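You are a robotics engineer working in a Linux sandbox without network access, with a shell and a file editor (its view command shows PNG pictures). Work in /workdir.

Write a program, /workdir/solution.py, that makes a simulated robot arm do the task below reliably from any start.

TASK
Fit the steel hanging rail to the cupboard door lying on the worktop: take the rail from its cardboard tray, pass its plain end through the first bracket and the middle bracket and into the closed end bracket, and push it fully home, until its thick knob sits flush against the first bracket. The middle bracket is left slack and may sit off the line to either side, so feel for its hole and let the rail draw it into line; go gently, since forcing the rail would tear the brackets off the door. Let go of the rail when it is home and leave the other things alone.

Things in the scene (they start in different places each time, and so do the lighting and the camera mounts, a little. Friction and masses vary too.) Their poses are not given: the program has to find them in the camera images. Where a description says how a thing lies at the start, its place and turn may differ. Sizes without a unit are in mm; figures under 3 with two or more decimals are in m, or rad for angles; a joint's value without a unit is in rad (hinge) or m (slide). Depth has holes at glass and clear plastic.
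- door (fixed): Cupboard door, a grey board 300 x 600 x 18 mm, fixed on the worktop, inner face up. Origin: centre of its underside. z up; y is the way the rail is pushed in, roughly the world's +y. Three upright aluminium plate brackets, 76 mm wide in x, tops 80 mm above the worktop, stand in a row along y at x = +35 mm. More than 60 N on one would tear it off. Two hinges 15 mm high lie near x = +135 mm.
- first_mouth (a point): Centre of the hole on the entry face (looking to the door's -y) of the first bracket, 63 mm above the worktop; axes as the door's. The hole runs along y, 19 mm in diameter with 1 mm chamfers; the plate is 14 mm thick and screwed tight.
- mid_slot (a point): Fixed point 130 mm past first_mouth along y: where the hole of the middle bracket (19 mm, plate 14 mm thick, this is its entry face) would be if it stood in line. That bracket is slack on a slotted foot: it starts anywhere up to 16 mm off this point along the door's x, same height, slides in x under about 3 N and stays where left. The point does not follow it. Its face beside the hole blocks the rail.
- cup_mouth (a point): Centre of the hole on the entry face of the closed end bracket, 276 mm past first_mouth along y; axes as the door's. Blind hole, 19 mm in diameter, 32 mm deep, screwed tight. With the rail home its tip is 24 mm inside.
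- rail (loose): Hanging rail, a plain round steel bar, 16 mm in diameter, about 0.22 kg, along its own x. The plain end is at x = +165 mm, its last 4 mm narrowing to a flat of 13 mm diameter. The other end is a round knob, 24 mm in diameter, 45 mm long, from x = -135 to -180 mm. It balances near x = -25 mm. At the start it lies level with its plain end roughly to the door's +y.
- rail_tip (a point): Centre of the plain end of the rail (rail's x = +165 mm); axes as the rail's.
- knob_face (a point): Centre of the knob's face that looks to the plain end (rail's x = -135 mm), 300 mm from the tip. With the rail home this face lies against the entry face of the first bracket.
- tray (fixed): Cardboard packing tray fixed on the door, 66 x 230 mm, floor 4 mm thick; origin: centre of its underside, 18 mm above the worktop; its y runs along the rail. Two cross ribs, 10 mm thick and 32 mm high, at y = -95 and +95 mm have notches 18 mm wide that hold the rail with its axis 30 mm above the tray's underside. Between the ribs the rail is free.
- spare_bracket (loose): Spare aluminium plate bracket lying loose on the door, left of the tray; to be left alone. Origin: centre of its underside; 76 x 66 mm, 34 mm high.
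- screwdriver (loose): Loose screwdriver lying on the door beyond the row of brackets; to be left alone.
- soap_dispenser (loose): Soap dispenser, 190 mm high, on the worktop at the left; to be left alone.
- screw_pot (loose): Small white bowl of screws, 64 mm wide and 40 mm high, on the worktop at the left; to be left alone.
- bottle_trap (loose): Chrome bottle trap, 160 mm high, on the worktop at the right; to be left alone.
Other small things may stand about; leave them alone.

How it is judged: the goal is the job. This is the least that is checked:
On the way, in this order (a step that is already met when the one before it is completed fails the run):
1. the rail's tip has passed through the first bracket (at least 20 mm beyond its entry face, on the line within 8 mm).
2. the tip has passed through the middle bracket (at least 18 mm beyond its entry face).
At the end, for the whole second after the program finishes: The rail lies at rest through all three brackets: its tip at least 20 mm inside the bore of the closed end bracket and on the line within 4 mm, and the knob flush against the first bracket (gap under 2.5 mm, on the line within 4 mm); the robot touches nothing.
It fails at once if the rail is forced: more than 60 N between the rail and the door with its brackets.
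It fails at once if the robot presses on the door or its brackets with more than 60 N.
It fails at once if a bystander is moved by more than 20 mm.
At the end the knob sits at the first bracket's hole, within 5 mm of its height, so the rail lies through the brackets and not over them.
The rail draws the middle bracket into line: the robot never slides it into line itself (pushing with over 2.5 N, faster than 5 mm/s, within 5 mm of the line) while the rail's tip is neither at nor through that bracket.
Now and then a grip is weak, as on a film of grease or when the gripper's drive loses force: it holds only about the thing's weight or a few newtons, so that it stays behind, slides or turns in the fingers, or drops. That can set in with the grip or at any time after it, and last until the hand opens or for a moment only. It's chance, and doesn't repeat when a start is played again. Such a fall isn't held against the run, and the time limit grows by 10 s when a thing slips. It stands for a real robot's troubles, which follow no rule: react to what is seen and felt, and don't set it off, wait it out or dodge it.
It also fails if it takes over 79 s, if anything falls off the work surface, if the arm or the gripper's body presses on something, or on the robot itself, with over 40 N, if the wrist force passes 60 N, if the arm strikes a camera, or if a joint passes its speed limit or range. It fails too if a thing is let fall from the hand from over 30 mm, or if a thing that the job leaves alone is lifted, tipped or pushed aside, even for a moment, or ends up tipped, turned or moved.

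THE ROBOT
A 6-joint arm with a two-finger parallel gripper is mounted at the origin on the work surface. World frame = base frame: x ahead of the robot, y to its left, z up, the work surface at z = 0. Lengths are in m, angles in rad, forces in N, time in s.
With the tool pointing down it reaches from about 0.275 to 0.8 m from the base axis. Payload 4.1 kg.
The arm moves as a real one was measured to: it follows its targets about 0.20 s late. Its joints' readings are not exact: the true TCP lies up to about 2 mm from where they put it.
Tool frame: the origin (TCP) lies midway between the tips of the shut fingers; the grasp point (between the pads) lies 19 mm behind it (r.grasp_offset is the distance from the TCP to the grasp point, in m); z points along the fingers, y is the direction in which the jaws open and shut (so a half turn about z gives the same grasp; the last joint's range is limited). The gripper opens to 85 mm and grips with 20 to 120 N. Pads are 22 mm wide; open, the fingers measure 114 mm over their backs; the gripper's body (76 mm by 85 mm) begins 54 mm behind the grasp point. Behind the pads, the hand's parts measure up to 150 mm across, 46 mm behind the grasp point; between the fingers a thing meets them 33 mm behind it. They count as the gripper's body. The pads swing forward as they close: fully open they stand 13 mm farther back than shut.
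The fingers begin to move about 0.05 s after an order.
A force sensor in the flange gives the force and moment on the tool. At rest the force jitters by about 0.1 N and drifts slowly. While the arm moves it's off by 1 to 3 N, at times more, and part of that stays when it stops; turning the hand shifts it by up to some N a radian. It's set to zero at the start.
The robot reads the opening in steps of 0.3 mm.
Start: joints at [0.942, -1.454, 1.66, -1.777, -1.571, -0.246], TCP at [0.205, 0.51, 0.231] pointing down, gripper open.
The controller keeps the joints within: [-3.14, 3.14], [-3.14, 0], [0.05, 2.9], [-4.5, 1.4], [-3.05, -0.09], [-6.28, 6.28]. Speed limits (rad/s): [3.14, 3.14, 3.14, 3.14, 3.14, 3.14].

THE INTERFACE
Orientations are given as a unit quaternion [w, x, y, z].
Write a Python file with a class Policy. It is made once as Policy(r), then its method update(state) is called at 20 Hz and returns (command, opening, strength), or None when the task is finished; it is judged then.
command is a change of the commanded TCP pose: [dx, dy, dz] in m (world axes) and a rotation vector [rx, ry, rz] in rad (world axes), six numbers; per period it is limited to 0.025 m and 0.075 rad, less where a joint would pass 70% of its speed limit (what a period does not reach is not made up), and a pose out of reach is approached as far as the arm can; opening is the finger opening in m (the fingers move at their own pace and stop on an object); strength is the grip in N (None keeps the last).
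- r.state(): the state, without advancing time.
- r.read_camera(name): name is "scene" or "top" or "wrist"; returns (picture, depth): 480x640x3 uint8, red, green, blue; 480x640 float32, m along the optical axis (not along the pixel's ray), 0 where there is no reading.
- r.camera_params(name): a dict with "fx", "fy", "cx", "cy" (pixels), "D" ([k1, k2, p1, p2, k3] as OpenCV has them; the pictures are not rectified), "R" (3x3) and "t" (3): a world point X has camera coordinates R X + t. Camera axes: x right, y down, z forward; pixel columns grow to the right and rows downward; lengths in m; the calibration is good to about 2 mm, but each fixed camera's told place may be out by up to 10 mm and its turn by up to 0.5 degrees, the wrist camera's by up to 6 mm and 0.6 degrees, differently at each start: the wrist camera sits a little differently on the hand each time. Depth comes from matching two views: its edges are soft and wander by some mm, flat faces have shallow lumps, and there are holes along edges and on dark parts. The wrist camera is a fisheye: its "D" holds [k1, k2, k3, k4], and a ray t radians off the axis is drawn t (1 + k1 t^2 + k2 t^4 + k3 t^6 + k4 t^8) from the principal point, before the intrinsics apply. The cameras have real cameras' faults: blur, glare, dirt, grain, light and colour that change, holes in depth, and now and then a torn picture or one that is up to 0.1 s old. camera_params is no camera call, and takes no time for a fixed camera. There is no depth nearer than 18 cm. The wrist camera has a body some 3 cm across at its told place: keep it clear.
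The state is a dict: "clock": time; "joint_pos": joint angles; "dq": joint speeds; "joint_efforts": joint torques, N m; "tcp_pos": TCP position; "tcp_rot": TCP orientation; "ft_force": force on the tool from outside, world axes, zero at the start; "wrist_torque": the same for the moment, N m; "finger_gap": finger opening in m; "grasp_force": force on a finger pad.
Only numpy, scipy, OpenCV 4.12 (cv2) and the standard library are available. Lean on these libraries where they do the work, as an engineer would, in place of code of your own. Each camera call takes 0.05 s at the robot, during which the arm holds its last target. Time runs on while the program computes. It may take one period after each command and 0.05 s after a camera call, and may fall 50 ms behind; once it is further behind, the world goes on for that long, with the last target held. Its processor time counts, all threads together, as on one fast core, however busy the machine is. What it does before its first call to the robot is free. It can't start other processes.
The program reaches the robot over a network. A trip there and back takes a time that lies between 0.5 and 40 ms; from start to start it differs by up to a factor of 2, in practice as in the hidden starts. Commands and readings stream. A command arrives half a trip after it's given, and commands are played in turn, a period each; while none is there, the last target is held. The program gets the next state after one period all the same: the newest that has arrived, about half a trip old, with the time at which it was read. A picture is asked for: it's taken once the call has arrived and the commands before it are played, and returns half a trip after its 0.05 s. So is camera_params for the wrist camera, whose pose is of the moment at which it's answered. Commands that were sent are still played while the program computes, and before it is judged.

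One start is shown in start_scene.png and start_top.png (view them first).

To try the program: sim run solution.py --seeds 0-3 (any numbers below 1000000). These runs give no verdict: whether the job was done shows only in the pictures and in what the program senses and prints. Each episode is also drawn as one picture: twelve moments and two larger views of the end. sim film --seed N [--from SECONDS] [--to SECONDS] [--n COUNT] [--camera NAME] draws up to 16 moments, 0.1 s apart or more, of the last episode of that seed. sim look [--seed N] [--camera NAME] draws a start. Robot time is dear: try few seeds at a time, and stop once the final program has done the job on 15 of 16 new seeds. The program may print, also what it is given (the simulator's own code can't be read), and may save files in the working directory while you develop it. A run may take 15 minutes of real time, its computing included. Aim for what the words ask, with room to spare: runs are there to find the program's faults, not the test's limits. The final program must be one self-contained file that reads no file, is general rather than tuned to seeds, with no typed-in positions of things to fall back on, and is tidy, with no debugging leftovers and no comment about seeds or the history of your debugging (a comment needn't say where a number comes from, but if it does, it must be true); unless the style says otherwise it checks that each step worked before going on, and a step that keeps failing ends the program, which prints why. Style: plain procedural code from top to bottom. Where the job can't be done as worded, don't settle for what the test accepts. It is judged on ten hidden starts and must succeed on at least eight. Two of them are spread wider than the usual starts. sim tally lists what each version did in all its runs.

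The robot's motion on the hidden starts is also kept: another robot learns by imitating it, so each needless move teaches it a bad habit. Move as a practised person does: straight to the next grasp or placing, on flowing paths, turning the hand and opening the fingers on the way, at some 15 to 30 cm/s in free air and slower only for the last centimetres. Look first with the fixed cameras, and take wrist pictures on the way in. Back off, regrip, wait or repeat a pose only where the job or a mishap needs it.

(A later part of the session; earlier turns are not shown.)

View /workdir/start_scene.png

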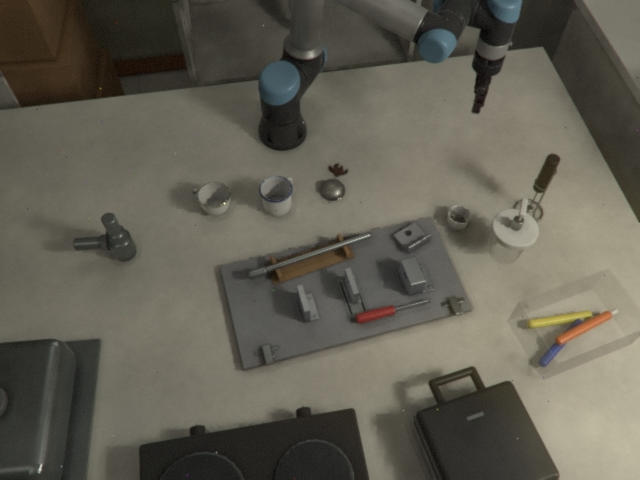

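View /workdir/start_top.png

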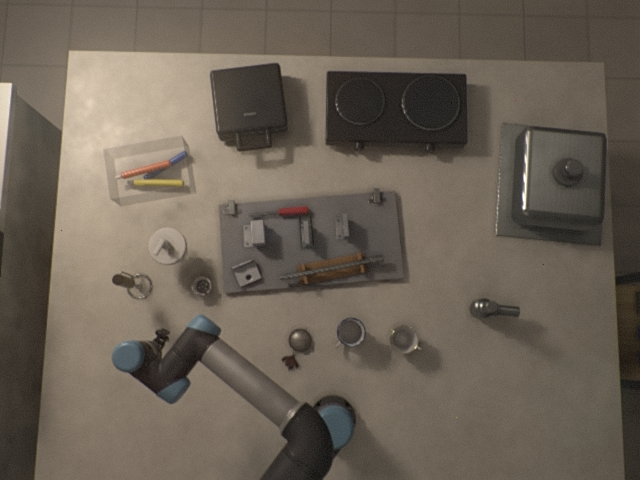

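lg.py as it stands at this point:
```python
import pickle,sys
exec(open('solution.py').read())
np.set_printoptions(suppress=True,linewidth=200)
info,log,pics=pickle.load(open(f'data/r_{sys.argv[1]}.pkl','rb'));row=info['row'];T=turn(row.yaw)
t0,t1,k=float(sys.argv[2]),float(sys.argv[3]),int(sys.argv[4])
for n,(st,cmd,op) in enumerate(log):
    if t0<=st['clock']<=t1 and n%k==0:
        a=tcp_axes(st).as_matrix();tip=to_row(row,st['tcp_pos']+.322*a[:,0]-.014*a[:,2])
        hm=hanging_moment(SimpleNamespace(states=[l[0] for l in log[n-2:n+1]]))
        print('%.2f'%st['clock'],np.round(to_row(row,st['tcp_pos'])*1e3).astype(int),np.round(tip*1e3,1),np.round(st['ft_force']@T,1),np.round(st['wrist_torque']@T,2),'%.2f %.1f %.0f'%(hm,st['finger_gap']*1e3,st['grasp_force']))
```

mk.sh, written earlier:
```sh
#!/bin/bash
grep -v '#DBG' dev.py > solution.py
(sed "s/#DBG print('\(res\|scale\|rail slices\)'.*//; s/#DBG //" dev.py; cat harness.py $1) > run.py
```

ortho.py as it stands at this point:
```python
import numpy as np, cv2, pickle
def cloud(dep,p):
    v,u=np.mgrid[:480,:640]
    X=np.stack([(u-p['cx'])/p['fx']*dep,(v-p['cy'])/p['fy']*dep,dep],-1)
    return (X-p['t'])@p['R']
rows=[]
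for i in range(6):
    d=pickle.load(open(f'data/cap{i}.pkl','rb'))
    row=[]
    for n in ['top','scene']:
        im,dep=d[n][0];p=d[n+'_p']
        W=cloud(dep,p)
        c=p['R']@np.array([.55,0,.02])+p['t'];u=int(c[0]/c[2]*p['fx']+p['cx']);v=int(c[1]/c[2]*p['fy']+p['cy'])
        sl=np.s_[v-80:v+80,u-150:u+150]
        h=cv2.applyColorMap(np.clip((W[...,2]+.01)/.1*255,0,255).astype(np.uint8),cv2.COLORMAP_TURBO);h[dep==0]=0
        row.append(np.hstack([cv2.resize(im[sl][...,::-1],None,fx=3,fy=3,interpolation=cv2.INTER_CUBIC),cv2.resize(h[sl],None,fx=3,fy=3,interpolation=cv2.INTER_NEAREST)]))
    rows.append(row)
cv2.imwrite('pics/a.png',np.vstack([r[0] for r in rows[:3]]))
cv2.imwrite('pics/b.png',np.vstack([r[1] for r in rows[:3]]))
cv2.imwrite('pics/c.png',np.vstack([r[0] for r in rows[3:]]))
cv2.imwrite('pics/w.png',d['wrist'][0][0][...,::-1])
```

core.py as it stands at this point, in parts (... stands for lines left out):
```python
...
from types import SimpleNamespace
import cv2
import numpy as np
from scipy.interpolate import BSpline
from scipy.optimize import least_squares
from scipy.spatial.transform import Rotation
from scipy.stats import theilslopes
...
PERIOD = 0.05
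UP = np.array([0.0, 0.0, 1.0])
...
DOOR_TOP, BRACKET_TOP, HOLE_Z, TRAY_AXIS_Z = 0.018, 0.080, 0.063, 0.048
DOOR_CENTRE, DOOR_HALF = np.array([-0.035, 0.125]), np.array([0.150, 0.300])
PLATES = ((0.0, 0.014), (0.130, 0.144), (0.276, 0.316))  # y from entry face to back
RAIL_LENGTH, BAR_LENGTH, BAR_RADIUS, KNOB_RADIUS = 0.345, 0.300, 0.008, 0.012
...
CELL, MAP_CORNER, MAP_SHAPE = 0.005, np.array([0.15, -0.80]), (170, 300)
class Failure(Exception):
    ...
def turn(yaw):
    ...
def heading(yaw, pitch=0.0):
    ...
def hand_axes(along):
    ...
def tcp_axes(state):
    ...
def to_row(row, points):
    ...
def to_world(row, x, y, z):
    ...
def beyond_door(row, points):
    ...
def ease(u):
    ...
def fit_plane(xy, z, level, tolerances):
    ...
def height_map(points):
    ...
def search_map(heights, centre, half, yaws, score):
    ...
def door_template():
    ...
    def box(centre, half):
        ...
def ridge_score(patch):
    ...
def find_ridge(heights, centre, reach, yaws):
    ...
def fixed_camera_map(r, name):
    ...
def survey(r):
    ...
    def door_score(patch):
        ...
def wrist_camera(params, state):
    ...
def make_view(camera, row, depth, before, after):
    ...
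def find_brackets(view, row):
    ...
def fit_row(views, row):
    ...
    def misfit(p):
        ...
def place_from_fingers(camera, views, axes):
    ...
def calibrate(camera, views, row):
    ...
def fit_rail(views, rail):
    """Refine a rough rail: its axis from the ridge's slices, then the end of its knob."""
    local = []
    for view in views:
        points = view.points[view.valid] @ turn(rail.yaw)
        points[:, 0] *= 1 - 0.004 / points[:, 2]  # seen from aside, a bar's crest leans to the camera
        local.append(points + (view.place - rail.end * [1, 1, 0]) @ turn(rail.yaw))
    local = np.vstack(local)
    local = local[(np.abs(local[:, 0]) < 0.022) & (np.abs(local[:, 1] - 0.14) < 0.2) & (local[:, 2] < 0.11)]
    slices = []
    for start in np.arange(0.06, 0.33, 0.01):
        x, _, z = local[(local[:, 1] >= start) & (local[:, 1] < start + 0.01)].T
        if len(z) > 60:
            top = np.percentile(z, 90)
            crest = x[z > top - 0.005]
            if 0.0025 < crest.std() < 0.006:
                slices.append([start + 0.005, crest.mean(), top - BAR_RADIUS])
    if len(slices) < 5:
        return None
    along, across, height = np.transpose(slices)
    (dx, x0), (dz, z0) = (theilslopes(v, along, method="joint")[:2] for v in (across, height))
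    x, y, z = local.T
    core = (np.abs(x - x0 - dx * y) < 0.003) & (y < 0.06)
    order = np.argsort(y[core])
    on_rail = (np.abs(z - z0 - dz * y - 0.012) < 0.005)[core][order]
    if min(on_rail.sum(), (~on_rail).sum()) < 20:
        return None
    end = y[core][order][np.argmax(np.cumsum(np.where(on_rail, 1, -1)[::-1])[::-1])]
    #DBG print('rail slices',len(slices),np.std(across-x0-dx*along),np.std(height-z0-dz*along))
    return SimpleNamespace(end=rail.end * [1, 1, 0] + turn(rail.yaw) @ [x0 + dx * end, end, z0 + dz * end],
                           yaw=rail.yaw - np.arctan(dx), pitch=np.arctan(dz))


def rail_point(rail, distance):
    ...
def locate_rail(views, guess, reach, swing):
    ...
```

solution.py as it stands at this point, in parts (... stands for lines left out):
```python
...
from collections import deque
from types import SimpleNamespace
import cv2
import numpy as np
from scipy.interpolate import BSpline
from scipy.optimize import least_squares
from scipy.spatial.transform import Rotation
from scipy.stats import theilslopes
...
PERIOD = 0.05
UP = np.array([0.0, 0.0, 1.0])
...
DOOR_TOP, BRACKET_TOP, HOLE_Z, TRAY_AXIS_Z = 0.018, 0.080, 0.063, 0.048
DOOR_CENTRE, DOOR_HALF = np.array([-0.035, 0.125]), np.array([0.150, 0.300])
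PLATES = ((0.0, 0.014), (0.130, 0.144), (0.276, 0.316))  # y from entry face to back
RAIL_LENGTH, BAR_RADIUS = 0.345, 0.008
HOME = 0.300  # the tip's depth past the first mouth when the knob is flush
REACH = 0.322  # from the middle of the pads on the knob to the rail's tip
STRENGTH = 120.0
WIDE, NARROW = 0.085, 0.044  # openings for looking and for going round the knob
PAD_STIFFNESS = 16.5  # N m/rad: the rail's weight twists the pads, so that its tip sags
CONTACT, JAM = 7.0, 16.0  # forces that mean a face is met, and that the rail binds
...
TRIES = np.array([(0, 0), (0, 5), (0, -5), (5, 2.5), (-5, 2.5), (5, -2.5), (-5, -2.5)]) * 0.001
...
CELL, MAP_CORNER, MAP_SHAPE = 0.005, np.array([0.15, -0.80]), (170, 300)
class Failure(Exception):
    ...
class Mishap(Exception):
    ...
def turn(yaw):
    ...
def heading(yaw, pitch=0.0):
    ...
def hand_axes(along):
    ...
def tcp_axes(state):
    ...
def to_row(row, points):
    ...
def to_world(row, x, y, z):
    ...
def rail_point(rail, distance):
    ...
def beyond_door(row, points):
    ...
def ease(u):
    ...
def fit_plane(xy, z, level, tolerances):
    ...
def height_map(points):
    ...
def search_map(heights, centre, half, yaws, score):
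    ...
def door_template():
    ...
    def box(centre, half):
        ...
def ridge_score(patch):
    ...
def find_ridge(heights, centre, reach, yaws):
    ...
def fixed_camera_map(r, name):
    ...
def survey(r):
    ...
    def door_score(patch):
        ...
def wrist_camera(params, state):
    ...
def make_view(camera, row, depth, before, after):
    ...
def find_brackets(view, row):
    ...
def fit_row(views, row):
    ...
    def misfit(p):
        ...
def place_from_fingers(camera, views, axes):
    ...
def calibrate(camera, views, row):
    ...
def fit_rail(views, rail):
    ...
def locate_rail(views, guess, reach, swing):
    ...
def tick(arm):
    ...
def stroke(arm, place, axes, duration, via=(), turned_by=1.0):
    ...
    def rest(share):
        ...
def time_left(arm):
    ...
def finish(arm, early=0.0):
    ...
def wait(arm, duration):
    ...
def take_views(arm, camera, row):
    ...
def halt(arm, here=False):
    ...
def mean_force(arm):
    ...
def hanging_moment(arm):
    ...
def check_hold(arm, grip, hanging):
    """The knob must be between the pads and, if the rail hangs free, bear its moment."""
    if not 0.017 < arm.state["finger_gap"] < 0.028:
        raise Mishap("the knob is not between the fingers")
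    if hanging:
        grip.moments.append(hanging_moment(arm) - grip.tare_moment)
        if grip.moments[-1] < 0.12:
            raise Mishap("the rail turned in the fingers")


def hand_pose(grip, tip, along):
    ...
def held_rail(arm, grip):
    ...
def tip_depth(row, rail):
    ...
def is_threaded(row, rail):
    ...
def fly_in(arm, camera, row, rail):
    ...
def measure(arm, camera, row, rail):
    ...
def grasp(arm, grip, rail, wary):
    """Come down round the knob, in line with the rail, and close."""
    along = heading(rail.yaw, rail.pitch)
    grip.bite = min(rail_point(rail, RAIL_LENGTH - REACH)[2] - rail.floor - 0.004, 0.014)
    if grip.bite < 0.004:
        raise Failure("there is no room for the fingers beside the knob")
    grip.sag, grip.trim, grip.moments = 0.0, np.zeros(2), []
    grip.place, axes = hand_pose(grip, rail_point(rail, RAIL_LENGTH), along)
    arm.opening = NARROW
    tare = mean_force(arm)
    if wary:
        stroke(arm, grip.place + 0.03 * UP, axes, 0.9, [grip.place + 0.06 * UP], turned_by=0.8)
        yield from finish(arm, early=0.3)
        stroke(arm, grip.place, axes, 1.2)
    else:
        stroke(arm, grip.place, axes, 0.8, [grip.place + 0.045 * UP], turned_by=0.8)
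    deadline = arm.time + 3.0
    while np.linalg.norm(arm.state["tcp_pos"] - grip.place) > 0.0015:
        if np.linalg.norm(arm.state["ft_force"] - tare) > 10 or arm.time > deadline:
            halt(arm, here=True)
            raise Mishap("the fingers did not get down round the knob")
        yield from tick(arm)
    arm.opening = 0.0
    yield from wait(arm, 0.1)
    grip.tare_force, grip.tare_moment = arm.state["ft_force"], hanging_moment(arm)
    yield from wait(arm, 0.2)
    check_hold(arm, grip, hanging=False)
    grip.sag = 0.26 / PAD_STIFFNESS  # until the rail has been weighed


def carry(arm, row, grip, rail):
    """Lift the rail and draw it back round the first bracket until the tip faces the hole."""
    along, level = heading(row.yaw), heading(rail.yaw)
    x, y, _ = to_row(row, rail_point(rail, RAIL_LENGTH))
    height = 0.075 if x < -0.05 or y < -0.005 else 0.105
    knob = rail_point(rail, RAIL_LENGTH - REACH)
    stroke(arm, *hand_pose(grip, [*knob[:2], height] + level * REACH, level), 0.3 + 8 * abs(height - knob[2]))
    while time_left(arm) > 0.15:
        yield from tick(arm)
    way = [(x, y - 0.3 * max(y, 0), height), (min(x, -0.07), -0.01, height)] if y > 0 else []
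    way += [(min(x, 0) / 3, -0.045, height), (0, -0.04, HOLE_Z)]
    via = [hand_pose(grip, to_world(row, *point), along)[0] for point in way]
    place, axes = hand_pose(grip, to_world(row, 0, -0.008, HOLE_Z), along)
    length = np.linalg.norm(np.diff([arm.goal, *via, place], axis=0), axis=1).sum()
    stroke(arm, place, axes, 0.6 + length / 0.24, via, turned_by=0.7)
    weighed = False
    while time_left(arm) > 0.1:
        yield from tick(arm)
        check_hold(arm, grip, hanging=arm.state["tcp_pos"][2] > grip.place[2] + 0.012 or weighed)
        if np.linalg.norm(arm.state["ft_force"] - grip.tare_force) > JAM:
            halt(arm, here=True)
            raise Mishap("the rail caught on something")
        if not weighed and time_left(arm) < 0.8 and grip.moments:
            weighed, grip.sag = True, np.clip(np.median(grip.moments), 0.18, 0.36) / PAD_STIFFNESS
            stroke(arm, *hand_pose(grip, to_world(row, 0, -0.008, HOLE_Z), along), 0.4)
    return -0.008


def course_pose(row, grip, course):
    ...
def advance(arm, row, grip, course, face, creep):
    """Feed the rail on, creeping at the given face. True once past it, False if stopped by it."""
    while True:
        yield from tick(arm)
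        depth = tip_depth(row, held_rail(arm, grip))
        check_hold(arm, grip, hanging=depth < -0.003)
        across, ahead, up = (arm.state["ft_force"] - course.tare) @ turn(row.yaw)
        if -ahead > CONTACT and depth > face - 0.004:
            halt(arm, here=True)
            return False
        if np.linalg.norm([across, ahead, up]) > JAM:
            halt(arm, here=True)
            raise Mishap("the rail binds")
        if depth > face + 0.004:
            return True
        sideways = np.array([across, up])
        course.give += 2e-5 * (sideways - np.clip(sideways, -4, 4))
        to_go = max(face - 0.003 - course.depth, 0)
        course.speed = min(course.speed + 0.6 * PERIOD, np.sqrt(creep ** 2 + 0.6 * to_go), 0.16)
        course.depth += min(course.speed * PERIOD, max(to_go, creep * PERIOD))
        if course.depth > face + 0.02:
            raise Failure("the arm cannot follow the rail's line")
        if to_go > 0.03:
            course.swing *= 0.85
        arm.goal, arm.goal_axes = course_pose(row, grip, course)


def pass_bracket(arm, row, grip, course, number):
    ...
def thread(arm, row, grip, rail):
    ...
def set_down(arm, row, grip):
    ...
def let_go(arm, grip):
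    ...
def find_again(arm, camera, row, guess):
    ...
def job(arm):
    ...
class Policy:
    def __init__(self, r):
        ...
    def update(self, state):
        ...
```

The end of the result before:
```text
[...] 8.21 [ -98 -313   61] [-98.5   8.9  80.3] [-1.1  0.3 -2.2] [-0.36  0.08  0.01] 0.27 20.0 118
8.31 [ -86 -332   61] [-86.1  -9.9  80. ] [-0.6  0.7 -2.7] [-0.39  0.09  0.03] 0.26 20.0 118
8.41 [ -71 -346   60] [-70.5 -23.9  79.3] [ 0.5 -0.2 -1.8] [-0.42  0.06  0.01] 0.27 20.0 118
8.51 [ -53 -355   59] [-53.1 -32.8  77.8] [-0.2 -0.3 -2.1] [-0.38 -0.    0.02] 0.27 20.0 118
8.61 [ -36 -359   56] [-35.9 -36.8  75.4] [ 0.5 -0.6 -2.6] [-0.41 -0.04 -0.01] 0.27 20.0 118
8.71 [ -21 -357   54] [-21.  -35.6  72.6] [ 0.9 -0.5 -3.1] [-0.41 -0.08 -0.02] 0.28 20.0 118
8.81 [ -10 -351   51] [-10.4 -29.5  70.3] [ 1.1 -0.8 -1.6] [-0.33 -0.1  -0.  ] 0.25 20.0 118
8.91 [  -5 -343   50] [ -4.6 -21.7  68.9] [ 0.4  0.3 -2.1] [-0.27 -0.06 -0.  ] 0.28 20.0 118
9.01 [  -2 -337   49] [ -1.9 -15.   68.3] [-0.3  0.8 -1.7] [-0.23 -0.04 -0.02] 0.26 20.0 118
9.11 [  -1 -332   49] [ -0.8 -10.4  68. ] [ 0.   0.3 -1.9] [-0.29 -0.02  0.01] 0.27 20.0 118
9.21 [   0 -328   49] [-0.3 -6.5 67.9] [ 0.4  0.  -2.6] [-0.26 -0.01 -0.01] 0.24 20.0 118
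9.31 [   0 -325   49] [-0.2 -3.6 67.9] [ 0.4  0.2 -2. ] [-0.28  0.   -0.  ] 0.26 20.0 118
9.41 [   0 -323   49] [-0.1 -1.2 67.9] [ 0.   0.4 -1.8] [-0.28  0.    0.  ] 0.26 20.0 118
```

```bash
cd /workdir; python3 lg.py 39504 6.0 8 1; python3 lg.py 39504 10.7 14.6 3; python3 lg.py 36312 13.6 14.9 2
```

```text
6.01 [-134  -88   48] [-110.8  233.2   61.5] [ 1.1 -0.8 -0.8] [ 0.01 -0.05  0.  ] 0.00 44.1 0
6.06 [-133  -88   43] [-110.7  233.4   56.5] [ 1.3  0.2 -1. ] [ 0.01 -0.02 -0.  ] -0.01 44.1 0
6.11 [-133  -88   40] [-110.6  233.6   53. ] [ 0.7 -0.3 -0.6] [-0.01 -0.03  0.01] -0.02 44.1 0
6.16 [-133  -88   38] [-110.5  233.6   50.8] [ 1.  -0.5 -0.8] [-0.01 -0.03  0.01] 0.00 44.1 0
6.21 [-133  -88   36] [-110.4  233.7   49.4] [ 1.3  0.1 -0.1] [-0.   -0.04  0.01] 0.01 44.1 0
6.26 [-133  -88   35] [-110.4  233.7   48.4] [ 1.  -0.2  0.5] [-0.   -0.04  0.01] 0.00 44.1 0
6.31 [-133  -88   35] [-110.3  233.7   47.9] [ 0.9 -0.6  0.4] [-0.03 -0.03  0.01] 0.01 44.1 0
6.36 [-133  -88   35] [-110.3  233.7   47.5] [ 0.7 -0.8  0.5] [-0.02 -0.02  0.01] 0.02 39.1 0
6.41 [-133  -88   34] [-110.3  233.7   47.3] [ 1.1 -0.7  0.6] [-0.03 -0.03  0.01] 0.03 31.9 0
6.46 [-133  -88   34] [-110.3  233.7   47.2] [ 0.6 -0.8  0.6] [-0.03 -0.03 -0.01] 0.03 24.4 0
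6.51 [-133  -88   34] [-110.2  233.7   47.2] [-0.1 -0.6  4.2] [0.08 0.24 0.08] 0.03 20.0 118
6.56 [-133  -88   34] [-110.2  233.7   47.2] [-0.6 -0.4  5. ] [0.1  0.33 0.08] -0.05 20.0 118
6.61 [-133  -88   34] [-110.2  233.7   47.2] [-0.6 -0.5  5.1] [0.09 0.34 0.09] -0.07 20.0 118
6.66 [-133  -88   34] [-110.2  233.7   47.2] [-0.2 -0.3  4.2] [0.1  0.21 0.04] -0.06 20.0 118
6.71 [-133  -88   35] [-110.3  233.7   47.5] [ 0.3 -0.2  3. ] [0.11 0.11 0.04] -0.08 20.0 118
6.76 [-133  -87   35] [-110.4  233.7   48.4] [ 0.9 -0.1 -1.4] [-0.01 -0.    0.01] -0.11 22.3 27
6.81 [-133  -87   36] [-110.4  233.8   50. ] [ 0.5  0.1 -1.2] [ 0.03 -0.02  0.01] 0.01 23.2 7
6.86 [-133  -87   39] [-110.4  233.8   52.6] [ 0.5 -0.  -1. ] [0.03 0.05 0.  ] -0.03 23.2 5
6.91 [-133  -87   41] [-110.4  233.8   55.8] [ 1.1  0.4 -0.9] [0.02 0.05 0.  ] -0.03 23.2 5
6.96 [-133  -87   44] [-110.4  233.8   59.5] [ 1.  -0.4 -0.4] [0.01 0.05 0.01] -0.02 23.2 5
7.01 [-133  -87   48] [-110.3  233.7   63.6] [ 1.2 -0.  -0.3] [ 0.01 -0.01 -0.01] -0.02 23.2 3
7.06 [-133  -87   51] [-110.2  233.7   67.6] [ 0.9 -0.4  0.8] [-0.   -0.02  0.02] -0.02 22.0 2
7.11 [-133  -88   54] [-110.1  233.5   71.2] [ 0.6 -0.1  3.3] [0.   0.02 0.01] -0.00 18.3 3
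7.16 [-132  -88   56] [-109.9  233.3   73.9] [-0.1 -0.4  1.7] [-0.01  0.31  0.02] -0.01 11.0 1
7.21 [-132  -88   58] [-109.9  233.2   75.7] [ 1.4 -0.6  1.6] [-0.05 -0.1   0.01] 0.02 3.2 1
7.26 [-132  -88   58] [-109.9  233.2   76.8] [ 1.  -0.   2.9] [-0.03 -0.01  0.01] 0.02 0.0 1
7.31 [-133  -88   59] [-110.   233.2   77.5] [ 0.2 -0.   1.9] [-0.03  0.3   0.01] 0.00 4.6 1
7.36 [-133  -88   59] [-110.1  233.2   77.9] [ 1.3  0.  -0.3] [-0.03 -0.02  0.01] 0.03 12.2 0
7.41 [-133  -88   59] [-110.1  233.2   78.2] [ 1.2  0.  -0.4] [-0.03 -0.03 -0.01] -0.00 19.7 0
7.46 [-133  -88   60] [-110.1  233.2   78.4] [ 1.2  0.1 -0.2] [-0.03 -0.01  0.01] 0.01 27.0 0
7.51 [-133  -88   60] [-110.2  233.2   78.5] [ 1.2  0.2 -0.7] [-0.03 -0.01  0.02] -0.00 34.5 0
7.56 [-133  -88   60] [-110.2  233.2   79. ] [ 1.   0.1 -0.6] [-0.03 -0.02  0.01] -0.00 42.0 0
7.61 [-133  -88   61] [-110.2  233.2   80.2] [ 1.   0.1 -0.9] [-0.02 -0.02  0.01] -0.00 44.1 0
7.66 [-133  -88   64] [-110.2  233.1   82.5] [ 1.   0.5 -0.9] [-0.02 -0.02 -0.  ] -0.02 44.1 0
7.71 [-133  -88   67] [-110.2  233.    86. ] [ 1.8 -0.1 -0.4] [-0.04 -0.02  0.02] -0.02 44.1 0
7.76 [-133  -88   72] [-110.2  232.9   90.6] [ 1.8 -0.4 -1. ] [-0.02 -0.04  0.  ] -0.00 44.1 0
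7.81 [-133  -88   78] [-110.1  232.6   96.5] [ 1.7 -0.4 -1.3] [-0.03 -0.02  0.  ] -0.02 44.1 0
7.86 [-133  -89   86] [-110.   232.4  103.2] [ 1.4  0.4 -0.4] [-0.01 -0.03  0.01] -0.01 44.1 0
7.91 [-132  -89   93] [-109.9  232.1  110.6] [ 0.8  1.  -0.4] [-0.01 -0.02 -0.  ] -0.02 44.1 0
7.96 [-132  -89  102] [-109.8  231.8  118.6] [ 0.3  1.1 -0.5] [-0.01 -0.02  0.  ] -0.02 44.1 0
10.72 [-131  -87   34] [-111.2  234.8   48.6] [ 0.4 -0.3 -0. ] [-0.   -0.01 -0.01] 0.02 44.1 0
10.88 [-131  -87   34] [-111.1  234.8   48.1] [ 0.6 -0.2  0.1] [-0.01 -0.03  0.01] 0.01 24.4 0
11.03 [-131  -87   34] [-111.2  234.8   48. ] [-2.4  0.2  4.5] [0.11 0.75 0.07] -0.08 20.0 117
11.18 [-131  -87   35] [-111.3  234.8   49.1] [-0.6 -0.4 -1.9] [-0.16  0.33  0.03] -0.00 20.0 118
11.32 [-131  -87   41] [-111.3  234.8   56.2] [ 0.5 -0.2 -4. ] [-0.41 -0.   -0.01] 0.24 20.0 118
11.47 [-131  -87   50] [-111.2  234.7   67.6] [ 1.4  0.4 -3.1] [-0.37 -0.01  0.02] 0.33 20.0 118
11.62 [-131  -88   58] [-110.6  232.7   76.1] [ 0.8  0.1 -2.9] [-0.3   0.01  0.02] 0.34 20.0 118
11.78 [-129  -96   60] [-108.8  225.    79. ] [ 1.   0.7 -3. ] [-0.3   0.02  0.02] 0.33 20.0 118
11.93 [-125 -111   61] [-105.9  210.3   79.7] [ 0.2 -0.  -1.5] [-0.29  0.01  0.02] 0.34 20.0 118
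12.07 [-121 -132   61] [-103.1  189.1   79.9] [ 1.1  0.6 -2.5] [-0.3  -0.    0.01] 0.33 20.0 118
12.22 [-117 -159   61] [-101.1  162.6   80. ] [ 0.7  0.2 -3.3] [-0.32 -0.01  0.01] 0.31 20.0 118
12.38 [-113 -190   61] [-100.2  131.9   80. ] [ 1.5 -0.2 -1.5] [-0.33 -0.02 -0.01] 0.34 20.0 118
12.53 [-109 -223   61] [-100.1   98.3   80.1] [ 1.1 -0.8 -2.9] [-0.34 -0.01 -0.01] 0.34 20.0 118
12.68 [-104 -259   61] [-99.1  63.2  80.1] [ 1.2  1.1 -2.5] [-0.37  0.    0.01] 0.34 20.0 118
12.82 [ -97 -293   61] [-94.6  28.3  80.2] [ 0.8  0.  -2.7] [-0.41  0.02  0.03] 0.36 20.0 118
12.97 [ -83 -325   61] [-82.4  -3.2  80.1] [ 0.3 -0.4 -1.8] [-0.46  0.06  0.03] 0.35 20.0 118
13.12 [ -62 -347   60] [-61.3 -25.5  79.3] [ 0.6 -1.  -3.3] [-0.5   0.02  0.01] 0.36 20.0 118
13.28 [ -36 -358   57] [-36.3 -35.9  76.7] [ 0.7 -0.5 -2.1] [-0.51 -0.05 -0.  ] 0.37 20.0 118
13.43 [ -15 -355   53] [-15.3 -33.3  72.9] [ 1.9 -0.1 -2.8] [-0.48 -0.13 -0.01] 0.38 20.0 118
13.57 [  -5 -344   50] [ -4.7 -22.2  70.4] [ 1.3 -0.1 -3. ] [-0.38 -0.11 -0.01] 0.37 20.0 118
13.72 [  -1 -334   49] [ -1.3 -12.8  69.6] [ 1.2 -0.4 -2.5] [-0.36 -0.06  0.01] 0.35 20.0 118
13.88 [   0 -328   49] [-0.4 -6.6 69.4] [ 1.  -0.4 -3.1] [-0.37 -0.03  0.01] 0.35 20.0 118
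14.03 [   0 -324   49] [-0.2 -2.4 69.4] [ 0.8 -0.7 -2.2] [-0.41 -0.04  0.01] 0.38 20.0 118
14.18 [   0 -321   49] [-0.1  0.8 69.3] [ 1.5 -0.5 -2.5] [-0.41 -0.03  0.  ] 0.37 20.0 118
14.32 [   0 -318   49] [-0.1  3.9 69.4] [ 1.  -0.8 -2.9] [-0.41 -0.06 -0.03] 0.35 20.0 118
14.47 [   0 -315   49] [-0.1  6.9 69.4] [ 1.5 -0.8 -2. ] [-0.36 -0.1  -0.07] 0.36 20.0 118
13.62 [  0 -41  49] [  0.1 280.9  68.4] [ 1.1 -1.6 -2.4] [-0.51 -0.39 -0.25] 0.44 20.0 118
13.72 [  0 -39  49] [  0.1 282.8  68.4] [ 1.3 -1.6 -2.5] [-0.54 -0.44 -0.27] 0.49 20.0 118
13.82 [  0 -37  49] [  0.2 284.9  68.4] [ 1.7 -2.  -2.7] [-0.6  -0.51 -0.25] 0.51 20.0 118
13.93 [  0 -33  49] [  0.3 289.1  68.4] [ 1.6 -1.7 -1.8] [-0.6  -0.51 -0.24] 0.58 20.0 118
14.03 [  0 -28  49] [  0.2 293.2  68.4] [ 1.8 -1.7 -2.2] [-0.56 -0.55 -0.27] 0.57 20.0 118
14.12 [  0 -26  49] [  0.2 295.9  68.4] [ 1.2 -1.5 -2.1] [-0.56 -0.57 -0.26] 0.57 20.0 118
14.22 [  0 -24  49] [  0.2 297.6  68.4] [ 1.7 -1.4 -2. ] [-0.56 -0.57 -0.24] 0.55 20.0 118
14.32 [  0 -23  49] [  0.2 299.1  68.4] [ 1.9 -1.8 -2.5] [-0.56 -0.58 -0.23] 0.56 20.0 118
14.43 [  0 -21  49] [  0.2 300.4  68.4] [ 2.  -1.8 -2.3] [-0.58 -0.55 -0.23] 0.53 20.0 118
14.53 [  0 -20  49] [  0.2 301.6  68.4] [ 1.6 -1.8 -2.1] [-0.58 -0.57 -0.24] 0.56 20.0 118
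14.62 [  0 -19  49] [  0.2 302.7  68.3] [ 1.8 -6.2 -3.2] [-1.78 -0.59 -0.24] 0.55 20.0 118
14.72 [  0 -19  49] [  0.5 303.   67.7] [  1.4 -15.5  -4.2] [-4.14 -0.55 -0.17] 2.93 20.0 118
14.82 [  0 -18  49] [  0.2 303.9  68.5] [-1.  -0.7  0.2] [-0.05  0.06  0.02] 0.14 32.2 0
```

```bash
cd /workdir; cat > sp.py <<'E'
import pickle,sys
exec(open('solution.py').read())
im=np.full((260*len(sys.argv[1:]),1400,3),255,np.uint8)
for k,key in enumerate(sys.argv[1:]):
    info,log,pics=pickle.load(open(f'data/r_{key}.pkl','rb'))
    t=np.array([l[0]['clock'] for l in log]);p=np.array([l[0]['tcp_pos'] for l in log]);g=np.array([l[0]['finger_gap'] for l in log])
    v=np.linalg.norm(np.diff(p,axis=0),axis=1)/np.maximum(np.diff(t),1e-3);y0=260*k+250;sx=1400/max(t[-1],17)
    for u in(0,.1,.2,.3):cv2.line(im,(0,int(y0-u*600)),(1400,int(y0-u*600)),(200,200,200))
    for s in range(int(t[-1])+1):cv2.putText(im,str(s),(int(s*sx),y0+8),0,.35,(0,0,0))
    for tt,vv,c in((t[1:],v,(0,0,255)),(t,p[:,2],(255,0,0)),(t,g,(0,150,0))):cv2.polylines(im,[np.c_[tt*sx,y0-vv*600].astype(np.int32)],False,c)
cv2.imwrite('pics/a.png',im)
E
python3 sp.py 30788 36312 19512
python3 - <<'E'
s=open('/workdir/dev.py').read()
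s=s.replace("0.18, 0.36) / PAD","0.16, 0.42) / PAD").replace("if depth > face + 0.004:","if depth > face + 0.006:").replace("if course.depth > face + 0.02:","if course.depth > face + 0.025:")
s=s.replace('''    if hanging:
        grip.moments''','''    if hanging:
        if arm.state["grasp_force"] < STRENGTH / 4:
            raise Mishap("the grip has lost its force")
        grip.moments''')
open('/workdir/dev.py','w').write(s)
E
cat > inj.py <<'E'

# key: (trigger, opening, duration)
_SC=__SC__
_S={}
def _inject(p,st,c):
    if 'sc' not in _S:
        _S['sc']=_SC.get(int(round(p.rr.camera_params('top')['t'][0]*1e6)));_S['t']=None
    if not _S['sc'] or 'grip' not in _info or not hasattr(_info['grip'],'tare_force'): return c
    trig,op,dur=_S['sc']
    x,y,z=to_row(_info['row'],rail_point(held_rail(p.arm,_info['grip']),RAIL_LENGTH))
    if _S['t'] is None and p.arm.opening==0 and eval(trig): _S['t']=st['clock'];print('INJECT',_S['sc'],round(st['clock'],2))
    if _S['t'] is not None and _S['t']>0:
        if st['clock']>_S['t']+dur or p.arm.opening>.04: _S['t']=-1
        else: return c[0],op,c[2]
    return c
E
inj(){ sed "s/__SC__/$1/" inj.py > inj_.py; ./mk.sh inj_.py; }
inj "{29852:('y<60',.0235,99),60156:('y<-20 and x>-60',.0235,99),19512:('y>60 and x>-20',.03,.4),30788:('y>60 and x>-20',.0235,99)}"; sim run run.py --seeds 0-3 | grep -v 'mount\|drawn\|^ *[-0-9. ]*\]$\|printed'
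```

View /workdir/pics/a.png

```text
seed 0: ran (27.85 s, 0.35 s of it while the program computed)
  peaks (forces smoothed over 0.04 s; joint_speed as a share of its limit): {'wrist_N': 11.99, 'joint_speed': 0.24}
    row namespace(origin=array([ 0.57460256, -0.01280974,  0.        ]), yaw=np.float64(-0.14896685741799437), slack=np.float64(-0.003095912016256716)) 12
    grasp t=5.2 [-0.1079 -0.0525  0.0479] yaw 0.055 pitch -0.0021 floor 0.0183
    INJECT ('y<60', 0.0235, 99) 6.42
    7.1 s: the grip has lost its force
    again [-0.10823221 -0.05145799  0.04748053] 0.05390444457648101 0.000757417505906923 0.018263145187081962 0.29304080444364333 False -0.003095912016256716
    grasp t=9.5 [-0.1082 -0.0515  0.0475] yaw 0.054 pitch 0.0008 floor 0.0183
    12.7 s: the rail turned in the fingers
    again [-0.10549881 -0.09563341  0.04788274] 0.049602814589844946 -0.0029672496684619368 0.018223055667670067 0.24894073626714994 False -0.003095912016256716
    grasp t=15.1 [-0.1055 -0.0956  0.0479] yaw 0.050 pitch -0.0030 floor 0.0182
     face 0.000 True t=20.9 depth 0.0070 sag 0.0151 [0. 0.]
     face 0.130 True t=22.6 depth 0.1366 sag 0.0151 [0. 0.]
     face 0.276 True t=24.4 depth 0.2826 sag 0.0151 [0. 0.]
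     face 0.300 False t=25.3 depth 0.3013 sag 0.0151 [0. 0.]
    final (np.float64(0.3013912046618802), np.float64(0.30127558082797856), array([0.00154292, 0.00639479, 0.06108412]), np.float64(0.004666896657062991), np.float64(0.0015881636962272487))
    The rail is home.
    key 29852
seed 1: ran (16.57 s, 0.31 s of it while the program computed)
  peaks (forces smoothed over 0.04 s; joint_speed as a share of its limit): {'wrist_N': 14.71, 'joint_speed': 0.3}
    row namespace(origin=array([0.59265997, 0.04409367, 0.        ]), yaw=np.float64(0.004886658287846276), slack=np.float64(-0.006570455550666074)) 13
    grasp t=4.8 [-0.1088 -0.1458  0.0477] yaw 0.088 pitch -0.0008 floor 0.0185
     face 0.000 True t=9.8 depth 0.0070 sag 0.0172 [0. 0.]
     face 0.130 True t=11.5 depth 0.1365 sag 0.0172 [0. 0.]
     face 0.276 True t=13.3 depth 0.2826 sag 0.0172 [0. 0.]
     face 0.300 False t=14.1 depth 0.2997 sag 0.0172 [0. 0.]
    final (np.float64(0.3004946128594693), np.float64(0.29967845760416356), array([0.00059524, 0.00549622, 0.06128703]), np.float64(0.0027164401101909584), np.float64(-0.001878997111056344))
    The rail is home.
    key 60156
seed 2: ran (21.88 s, 0.28 s of it while the program computed)
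  peaks (forces smoothed over 0.04 s; joint_speed as a share of its limit): {'wrist_N': 11.68, 'joint_speed': 0.28}
    row namespace(origin=array([0.60188175, 0.01374354, 0.        ]), yaw=np.float64(0.02466022873424776), slack=np.float64(0.010834575104497831)) 12
    grasp t=4.7 [-0.112  -0.1063  0.0478] yaw 0.029 pitch -0.0009 floor 0.0184
    6.7 s: the rail turned in the fingers
    again [-0.11152809 -0.10614873  0.04768956] 0.030975136499920848 1.775125897549477e-05 0.018327983062241794 0.23868577731192728 False 0.010834575104497831
    grasp t=9.2 [-0.1115 -0.1061  0.0477] yaw 0.031 pitch 0.0000 floor 0.0183
     face 0.000 True t=15.0 depth 0.0070 sag 0.0158 [0. 0.]
     face 0.130 True t=16.7 depth 0.1362 sag 0.0158 [0. 0.]
     face 0.276 True t=18.5 depth 0.2824 sag 0.0158 [0. 0.]
     face 0.300 False t=19.4 depth 0.3012 sag 0.0158 [0. 0.]
    final (np.float64(0.3013517413699674), np.float64(0.3012227596797881), array([0.00085202, 0.00636538, 0.06154987]), np.float64(-0.009527671424936381), np.float64(0.0013013188912606942))
    The rail is home.
    key 19512
seed 3: ran (17.12 s, 0.29 s of it while the program computed)
  peaks (forces smoothed over 0.04 s; joint_speed as a share of its limit): {'wrist_N': 11.22, 'joint_speed': 0.32}
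    row namespace(origin=array([ 0.68888571, -0.09505998,  0.        ]), yaw=np.float64(0.13794509184776993), slack=np.float64(-0.011087372352337593)) 12
    grasp t=5.2 [-0.1247 -0.0808  0.0481] yaw -0.034 pitch -0.0025 floor 0.0184
     face 0.000 True t=10.2 depth 0.0060 sag 0.0177 [0. 0.]
     face 0.130 True t=12.0 depth 0.1370 sag 0.0177 [0. 0.]
     face 0.276 True t=13.8 depth 0.2828 sag 0.0177 [0. 0.]
     face 0.300 False t=14.6 depth 0.3012 sag 0.0177 [0. 0.]
    final (np.float64(0.3036453623397605), np.float64(0.30119032890729686), array([0.00012256, 0.00864627, 0.06182872]), np.float64(0.0024103735811829285), np.float64(0.0006134259820668807))
    The rail is home.
    key 30788
4 run
```

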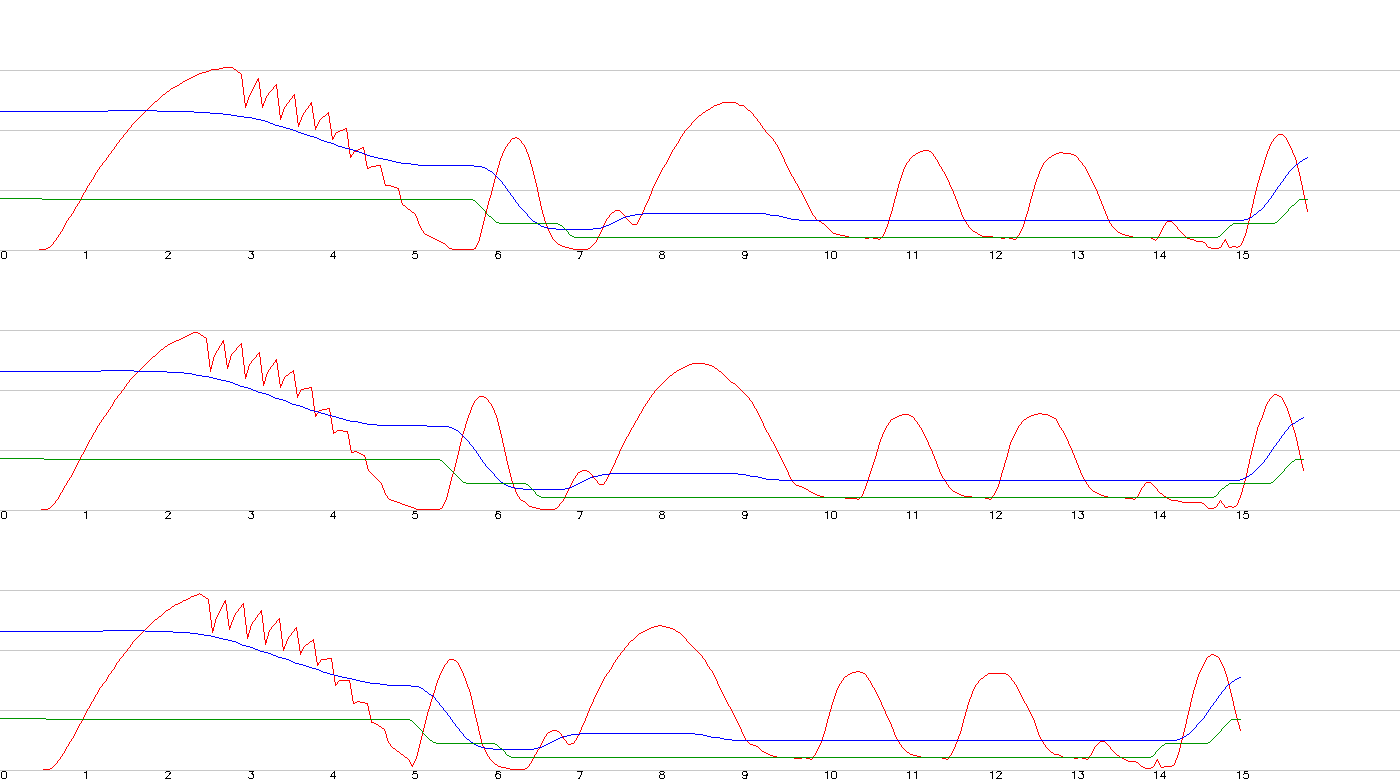

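```bash
cd /workdir; python3 lg.py 19512 6.2 7.2 1; echo; python3 lg.py 29852 12.4 13.9 1; cat > rp.py <<'E'
import pickle,sys,time
src=open('dev.py').read().replace("#DBG print('rail","print('rail")
exec(src)
def load(key):
    info,log,pics=pickle.load(open(f'data/r_{key}.pkl','rb'))
    cp=pickle.load(open('data/cap0.pkl','rb'));cam=wrist_camera(cp['wrist_p'],cp['state'])
    w=[p for p in pics if p[0]=='wrist'];n=1
    while w[n][2]['clock']-w[n-1][2]['clock']<.45:n+=1
    return info,cam,w,n
if __name__=='__main__':
  for key in sys.argv[1:]:
    info,cam,w,n=load(key);row=info['row'];print(key,n,[round(p[2]['clock'],2) for p in w])
    views=[make_view(cam,row,p[1][1],p[2],p[3]) for p in w[:12]]
    row=calibrate(cam,views,row)
    g=SimpleNamespace(end=to_world(row,-.12,-.085,0),yaw=row.yaw,pitch=0)
    t=time.time();print(locate_rail(views[-6:],g,(.04,.06),.16),time.time()-t)
    pts=np.vstack([v.points[v.valid]+v.place for v in views[-6:]]);print(find_ridge(height_map(pts),rail_point(g,.1725),(.04,.06),g.yaw+np.arange(-.16,.17,.02)))
    cv2.imwrite('pics/a.png',np.hstack([cv2.applyColorMap(np.clip((v.points[...,2]+v.place[2])*v.valid*2550,0,255).astype(np.uint8),cv2.COLORMAP_TURBO) for v in views[-5:]]))
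E
python3 rp.py 30788 36312
```

View /workdir/pics/a.png

```text
6.23 [-113  -83   34] [-121.9  238.5   47.7] [-0.6  1.   3.6] [0.11 0.26 0.07] -0.11 20.0 118
6.28 [-113  -83   34] [-121.9  238.5   47.7] [-0.7  1.   3.6] [0.09 0.25 0.08] -0.11 20.0 118
6.33 [-113  -83   34] [-122.   238.5   47.7] [-0.4  0.9  3.3] [0.1  0.21 0.07] -0.10 20.0 118
6.38 [-113  -83   34] [-122.   238.5   48. ] [-0.2  1.2  2. ] [0.1  0.1  0.04] -0.10 20.0 118
6.43 [-113  -83   35] [-122.   238.5   48.9] [ 0.4  0.5 -1.3] [-0.13  0.01 -0.  ] -0.11 20.0 118
6.48 [-113  -83   36] [-122.2  238.6   50.4] [-0.1  1.3 -1.5] [0.06 0.05 0.05] 0.12 20.0 118
6.53 [-113  -83   38] [-122.2  238.6   52.9] [ 1.   0.5 -1.6] [0.02 0.01 0.03] -0.07 20.0 117
6.58 [-113  -83   41] [-122.2  238.6   56.1] [ 0.5  0.7 -1.9] [0.06 0.02 0.02] -0.03 22.0 41
6.63 [-113  -83   44] [-122.1  238.6   59.8] [-0.4  0.6 -1.6] [ 0.06  0.02 -0.  ] -0.08 22.3 33
6.68 [-113  -83   47] [-122.1  238.6   63.7] [ 0.1  1.  -2.2] [0.07 0.02 0.01] -0.07 22.3 31
6.73 [-113  -83   51] [-122.   238.5   67.7] [ 1.1  1.1 -1.8] [0.06 0.02 0.02] -0.08 22.3 31
6.78 [-113  -83   53] [-122.   238.4   71.1] [ 0.8  0.6 -1.3] [0.01 0.02 0.02] -0.07 21.2 70
6.83 [-113  -83   56] [-122.   238.2   73.7] [ 0.6  0.6 -1.3] [-0.23  0.    0.  ] -0.02 20.0 120
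6.88 [-113  -84   57] [-122.   238.1   75.4] [ 0.8  0.6 -1.6] [-0.32 -0.    0.01] 0.21 20.0 120
6.93 [-113  -84   58] [-122.1  238.1   76.6] [ 0.3  0.7 -1.6] [-0.26  0.01  0.01] 0.30 20.0 120
6.98 [-113  -84   59] [-122.1  238.    77.2] [ 0.3  0.7 -1.1] [-0.16 -0.01  0.02] 0.24 22.9 17
7.03 [-113  -84   58] [-122.1  238.    77.1] [ 0.1  0.9 -1.2] [-0.16 -0.02  0.03] 0.15 22.9 11
7.08 [-113  -84   58] [-122.1  238.    76.4] [-0.   0.6 -1.1] [-0.18 -0.01  0.  ] 0.14 22.9 11
7.13 [-113  -84   56] [-122.1  238.    75.2] [ 0.5  0.5 -0.9] [-0.16 -0.01  0.02] 0.16 22.9 11
7.18 [-113  -84   55] [-122.1  238.    73.7] [-0.1  0.5 -0.4] [-0.14 -0.01  0.01] 0.14 22.9 11

12.40 [-110  -29   56] [-127.   292.2   74. ] [-3.1  0.3 -2.2] [-0.24  0.06 -0.  ] 0.26 20.0 118
12.45 [-110  -30   58] [-127.2  291.1   76.1] [-2.9  0.4 -1.7] [-0.23  0.05  0.01] 0.26 20.0 118
12.50 [-110  -32   59] [-127.5  289.3   77.5] [-1.9  1.  -1.9] [-0.22  0.06  0.01] 0.26 20.0 118
12.55 [-111  -34   60] [-128.   286.9   78.5] [-2.3  1.  -1.5] [-0.2   0.07  0.  ] 0.25 20.0 118
12.60 [-111  -38   60] [-128.5  283.7   79. ] [-2.   1.3 -1.6] [-0.2   0.07  0.  ] 0.23 20.0 118
12.65 [-112  -42   60] [-129.1  279.7   79.5] [-2.1  1.1 -0.7] [ 0.04  0.04 -0.01] 0.24 20.0 115
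12.70 [-113  -46   61] [-129.7  275.    79.7] [-2.2  0.6 -1.2] [ 0.09  0.02 -0.04] -0.01 19.7 122
12.75 [-113  -52   61] [-130.4  269.6   79.9] [-2.   1.1 -0.5] [ 0.2  -0.26 -0.33] -0.06 19.7 122
12.80 [-114  -57   61] [-130.9  264.    80. ] [-0.9  0.9 -1.3] [ 0.12 -0.41 -0.48] -0.20 19.7 122
12.85 [-115  -62   61] [-131.2  259.5   80.1] [-0.8  0.4 -0.9] [ 0.15 -0.49 -0.59] -0.22 19.7 123
12.90 [-115  -65   61] [-131.6  256.4   80.1] [-0.3  0.8 -1.3] [ 0.23 -0.56 -0.64] -0.26 19.7 123
12.95 [-116  -67   61] [-131.7  254.4   80.2] [ 0.1  0.5 -0.9] [ 0.28 -0.63 -0.71] -0.32 19.7 123
13.00 [-116  -68   61] [-132.   253.    80.1] [-0.8  0.3 -0.7] [ 0.15 -0.26 -0.35] -0.33 22.6 23
13.05 [-116  -69   60] [-132.3  252.2   79.5] [-1.   0.5 -0.7] [ 0.17 -0.24 -0.31] -0.20 22.9 17
13.10 [-116  -70   59] [-132.3  251.7   78.5] [-1.   1.3 -0.9] [ 0.22 -0.23 -0.33] -0.21 22.9 17
13.15 [-116  -70   58] [-132.4  251.4   77.1] [-0.7  0.7 -0.7] [ 0.24 -0.23 -0.32] -0.25 22.9 17
13.20 [-116  -70   56] [-132.4  251.2   75.5] [-1.3  0.7 -0.1] [ 0.23 -0.22 -0.34] -0.26 22.9 17
13.25 [-116  -70   55] [-132.5  251.1   73.8] [-1.4  0.2 -0.6] [ 0.16 -0.23 -0.33] -0.25 22.9 17
13.30 [-116  -70   53] [-132.4  251.    71.9] [-1.  -0.8 -0.9] [ 0.05 -0.23 -0.32] -0.18 22.9 17
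13.35 [-116  -70   51] [-132.4  250.9   70. ] [-1.3 -0.6  0.1] [ 0.01 -0.21 -0.3 ] -0.07 22.9 17
13.40 [-116  -70   49] [-132.4  250.9   68.1] [-1.8 -0.5  1.5] [ 0.01 -0.16 -0.3 ] -0.03 22.9 17
13.45 [-116  -71   47] [-132.3  250.8   66.2] [-1.6 -0.3  3.7] [-0.06 -0.3  -0.2 ] -0.03 22.9 17
13.50 [-116  -71   45] [-132.2  250.8   64.2] [-1.1 -1.4  3.1] [-0.27 -0.35 -0.15] 0.05 22.9 17
13.55 [-116  -71   43] [-132.2  250.7   62.3] [-0.9 -1.4  2.7] [-0.33 -0.38 -0.14] 0.26 22.9 17
13.60 [-116  -71   42] [-132.3  250.7   60.9] [-0.5 -2.   2.4] [-0.32 -0.39 -0.16] 0.31 22.9 17
13.65 [-116  -71   41] [-132.3  250.7   59.9] [-0.5 -2.3  2.3] [-0.37 -0.42 -0.17] 0.31 22.9 17
13.70 [-116  -71   40] [-132.5  250.8   59.2] [-2.3 -0.4 -0. ] [-0.05  0.1   0.02] 0.36 27.6 0
13.75 [-116  -70   40] [-132.6  250.9   58.8] [-1.7 -0.1 -0. ] [ 0.   -0.06  0.01] 0.02 34.8 0
13.80 [-116  -70   39] [-132.7  250.9   58.5] [-2.3 -0.4  0.3] [-0.04  0.08  0.01] -0.02 42.3 0
13.85 [-116  -70   39] [-132.7  250.9   58.3] [-2.3 -0.2  0.2] [-0.02  0.1   0.01] 0.01 44.1 0
13.90 [-116  -70   39] [-132.7  250.9   58.3] [-2.3 -0.2  0.2] [-0.03  0.08  0.01] -0.01 44.1 0
30788 12 [2.83, 3.04, 3.25, 3.47, 3.68, 3.89, 4.1, 4.32, 4.53, 4.73, 4.94, 5.16, 15.76]
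None 0.06599164009094238
namespace(end=array([ 0.57980027, -0.25137809,  0.        ]), yaw=np.float64(0.11798434298575008), pitch=0.0)
36312 14 [2.4, 2.61, 2.82, 3.03, 3.25, 3.46, 3.67, 3.88, 4.1, 4.32, 4.53, 4.73, 4.9, 5.21, 15.82]
rail slices 22 0.00032626744436736716 0.0008721748537092493
namespace(end=array([ 0.41952612, -0.10721426,  0.04785773]), yaw=np.float64(0.017348142961548813), pitch=np.float64(-0.002441590618860336), floor=np.float64(0.018408061530425485)) 0.04450058937072754
namespace(end=array([ 0.4203306 , -0.13683546,  0.        ]), yaw=np.float64(0.042081213911580144), pitch=0.0)
```

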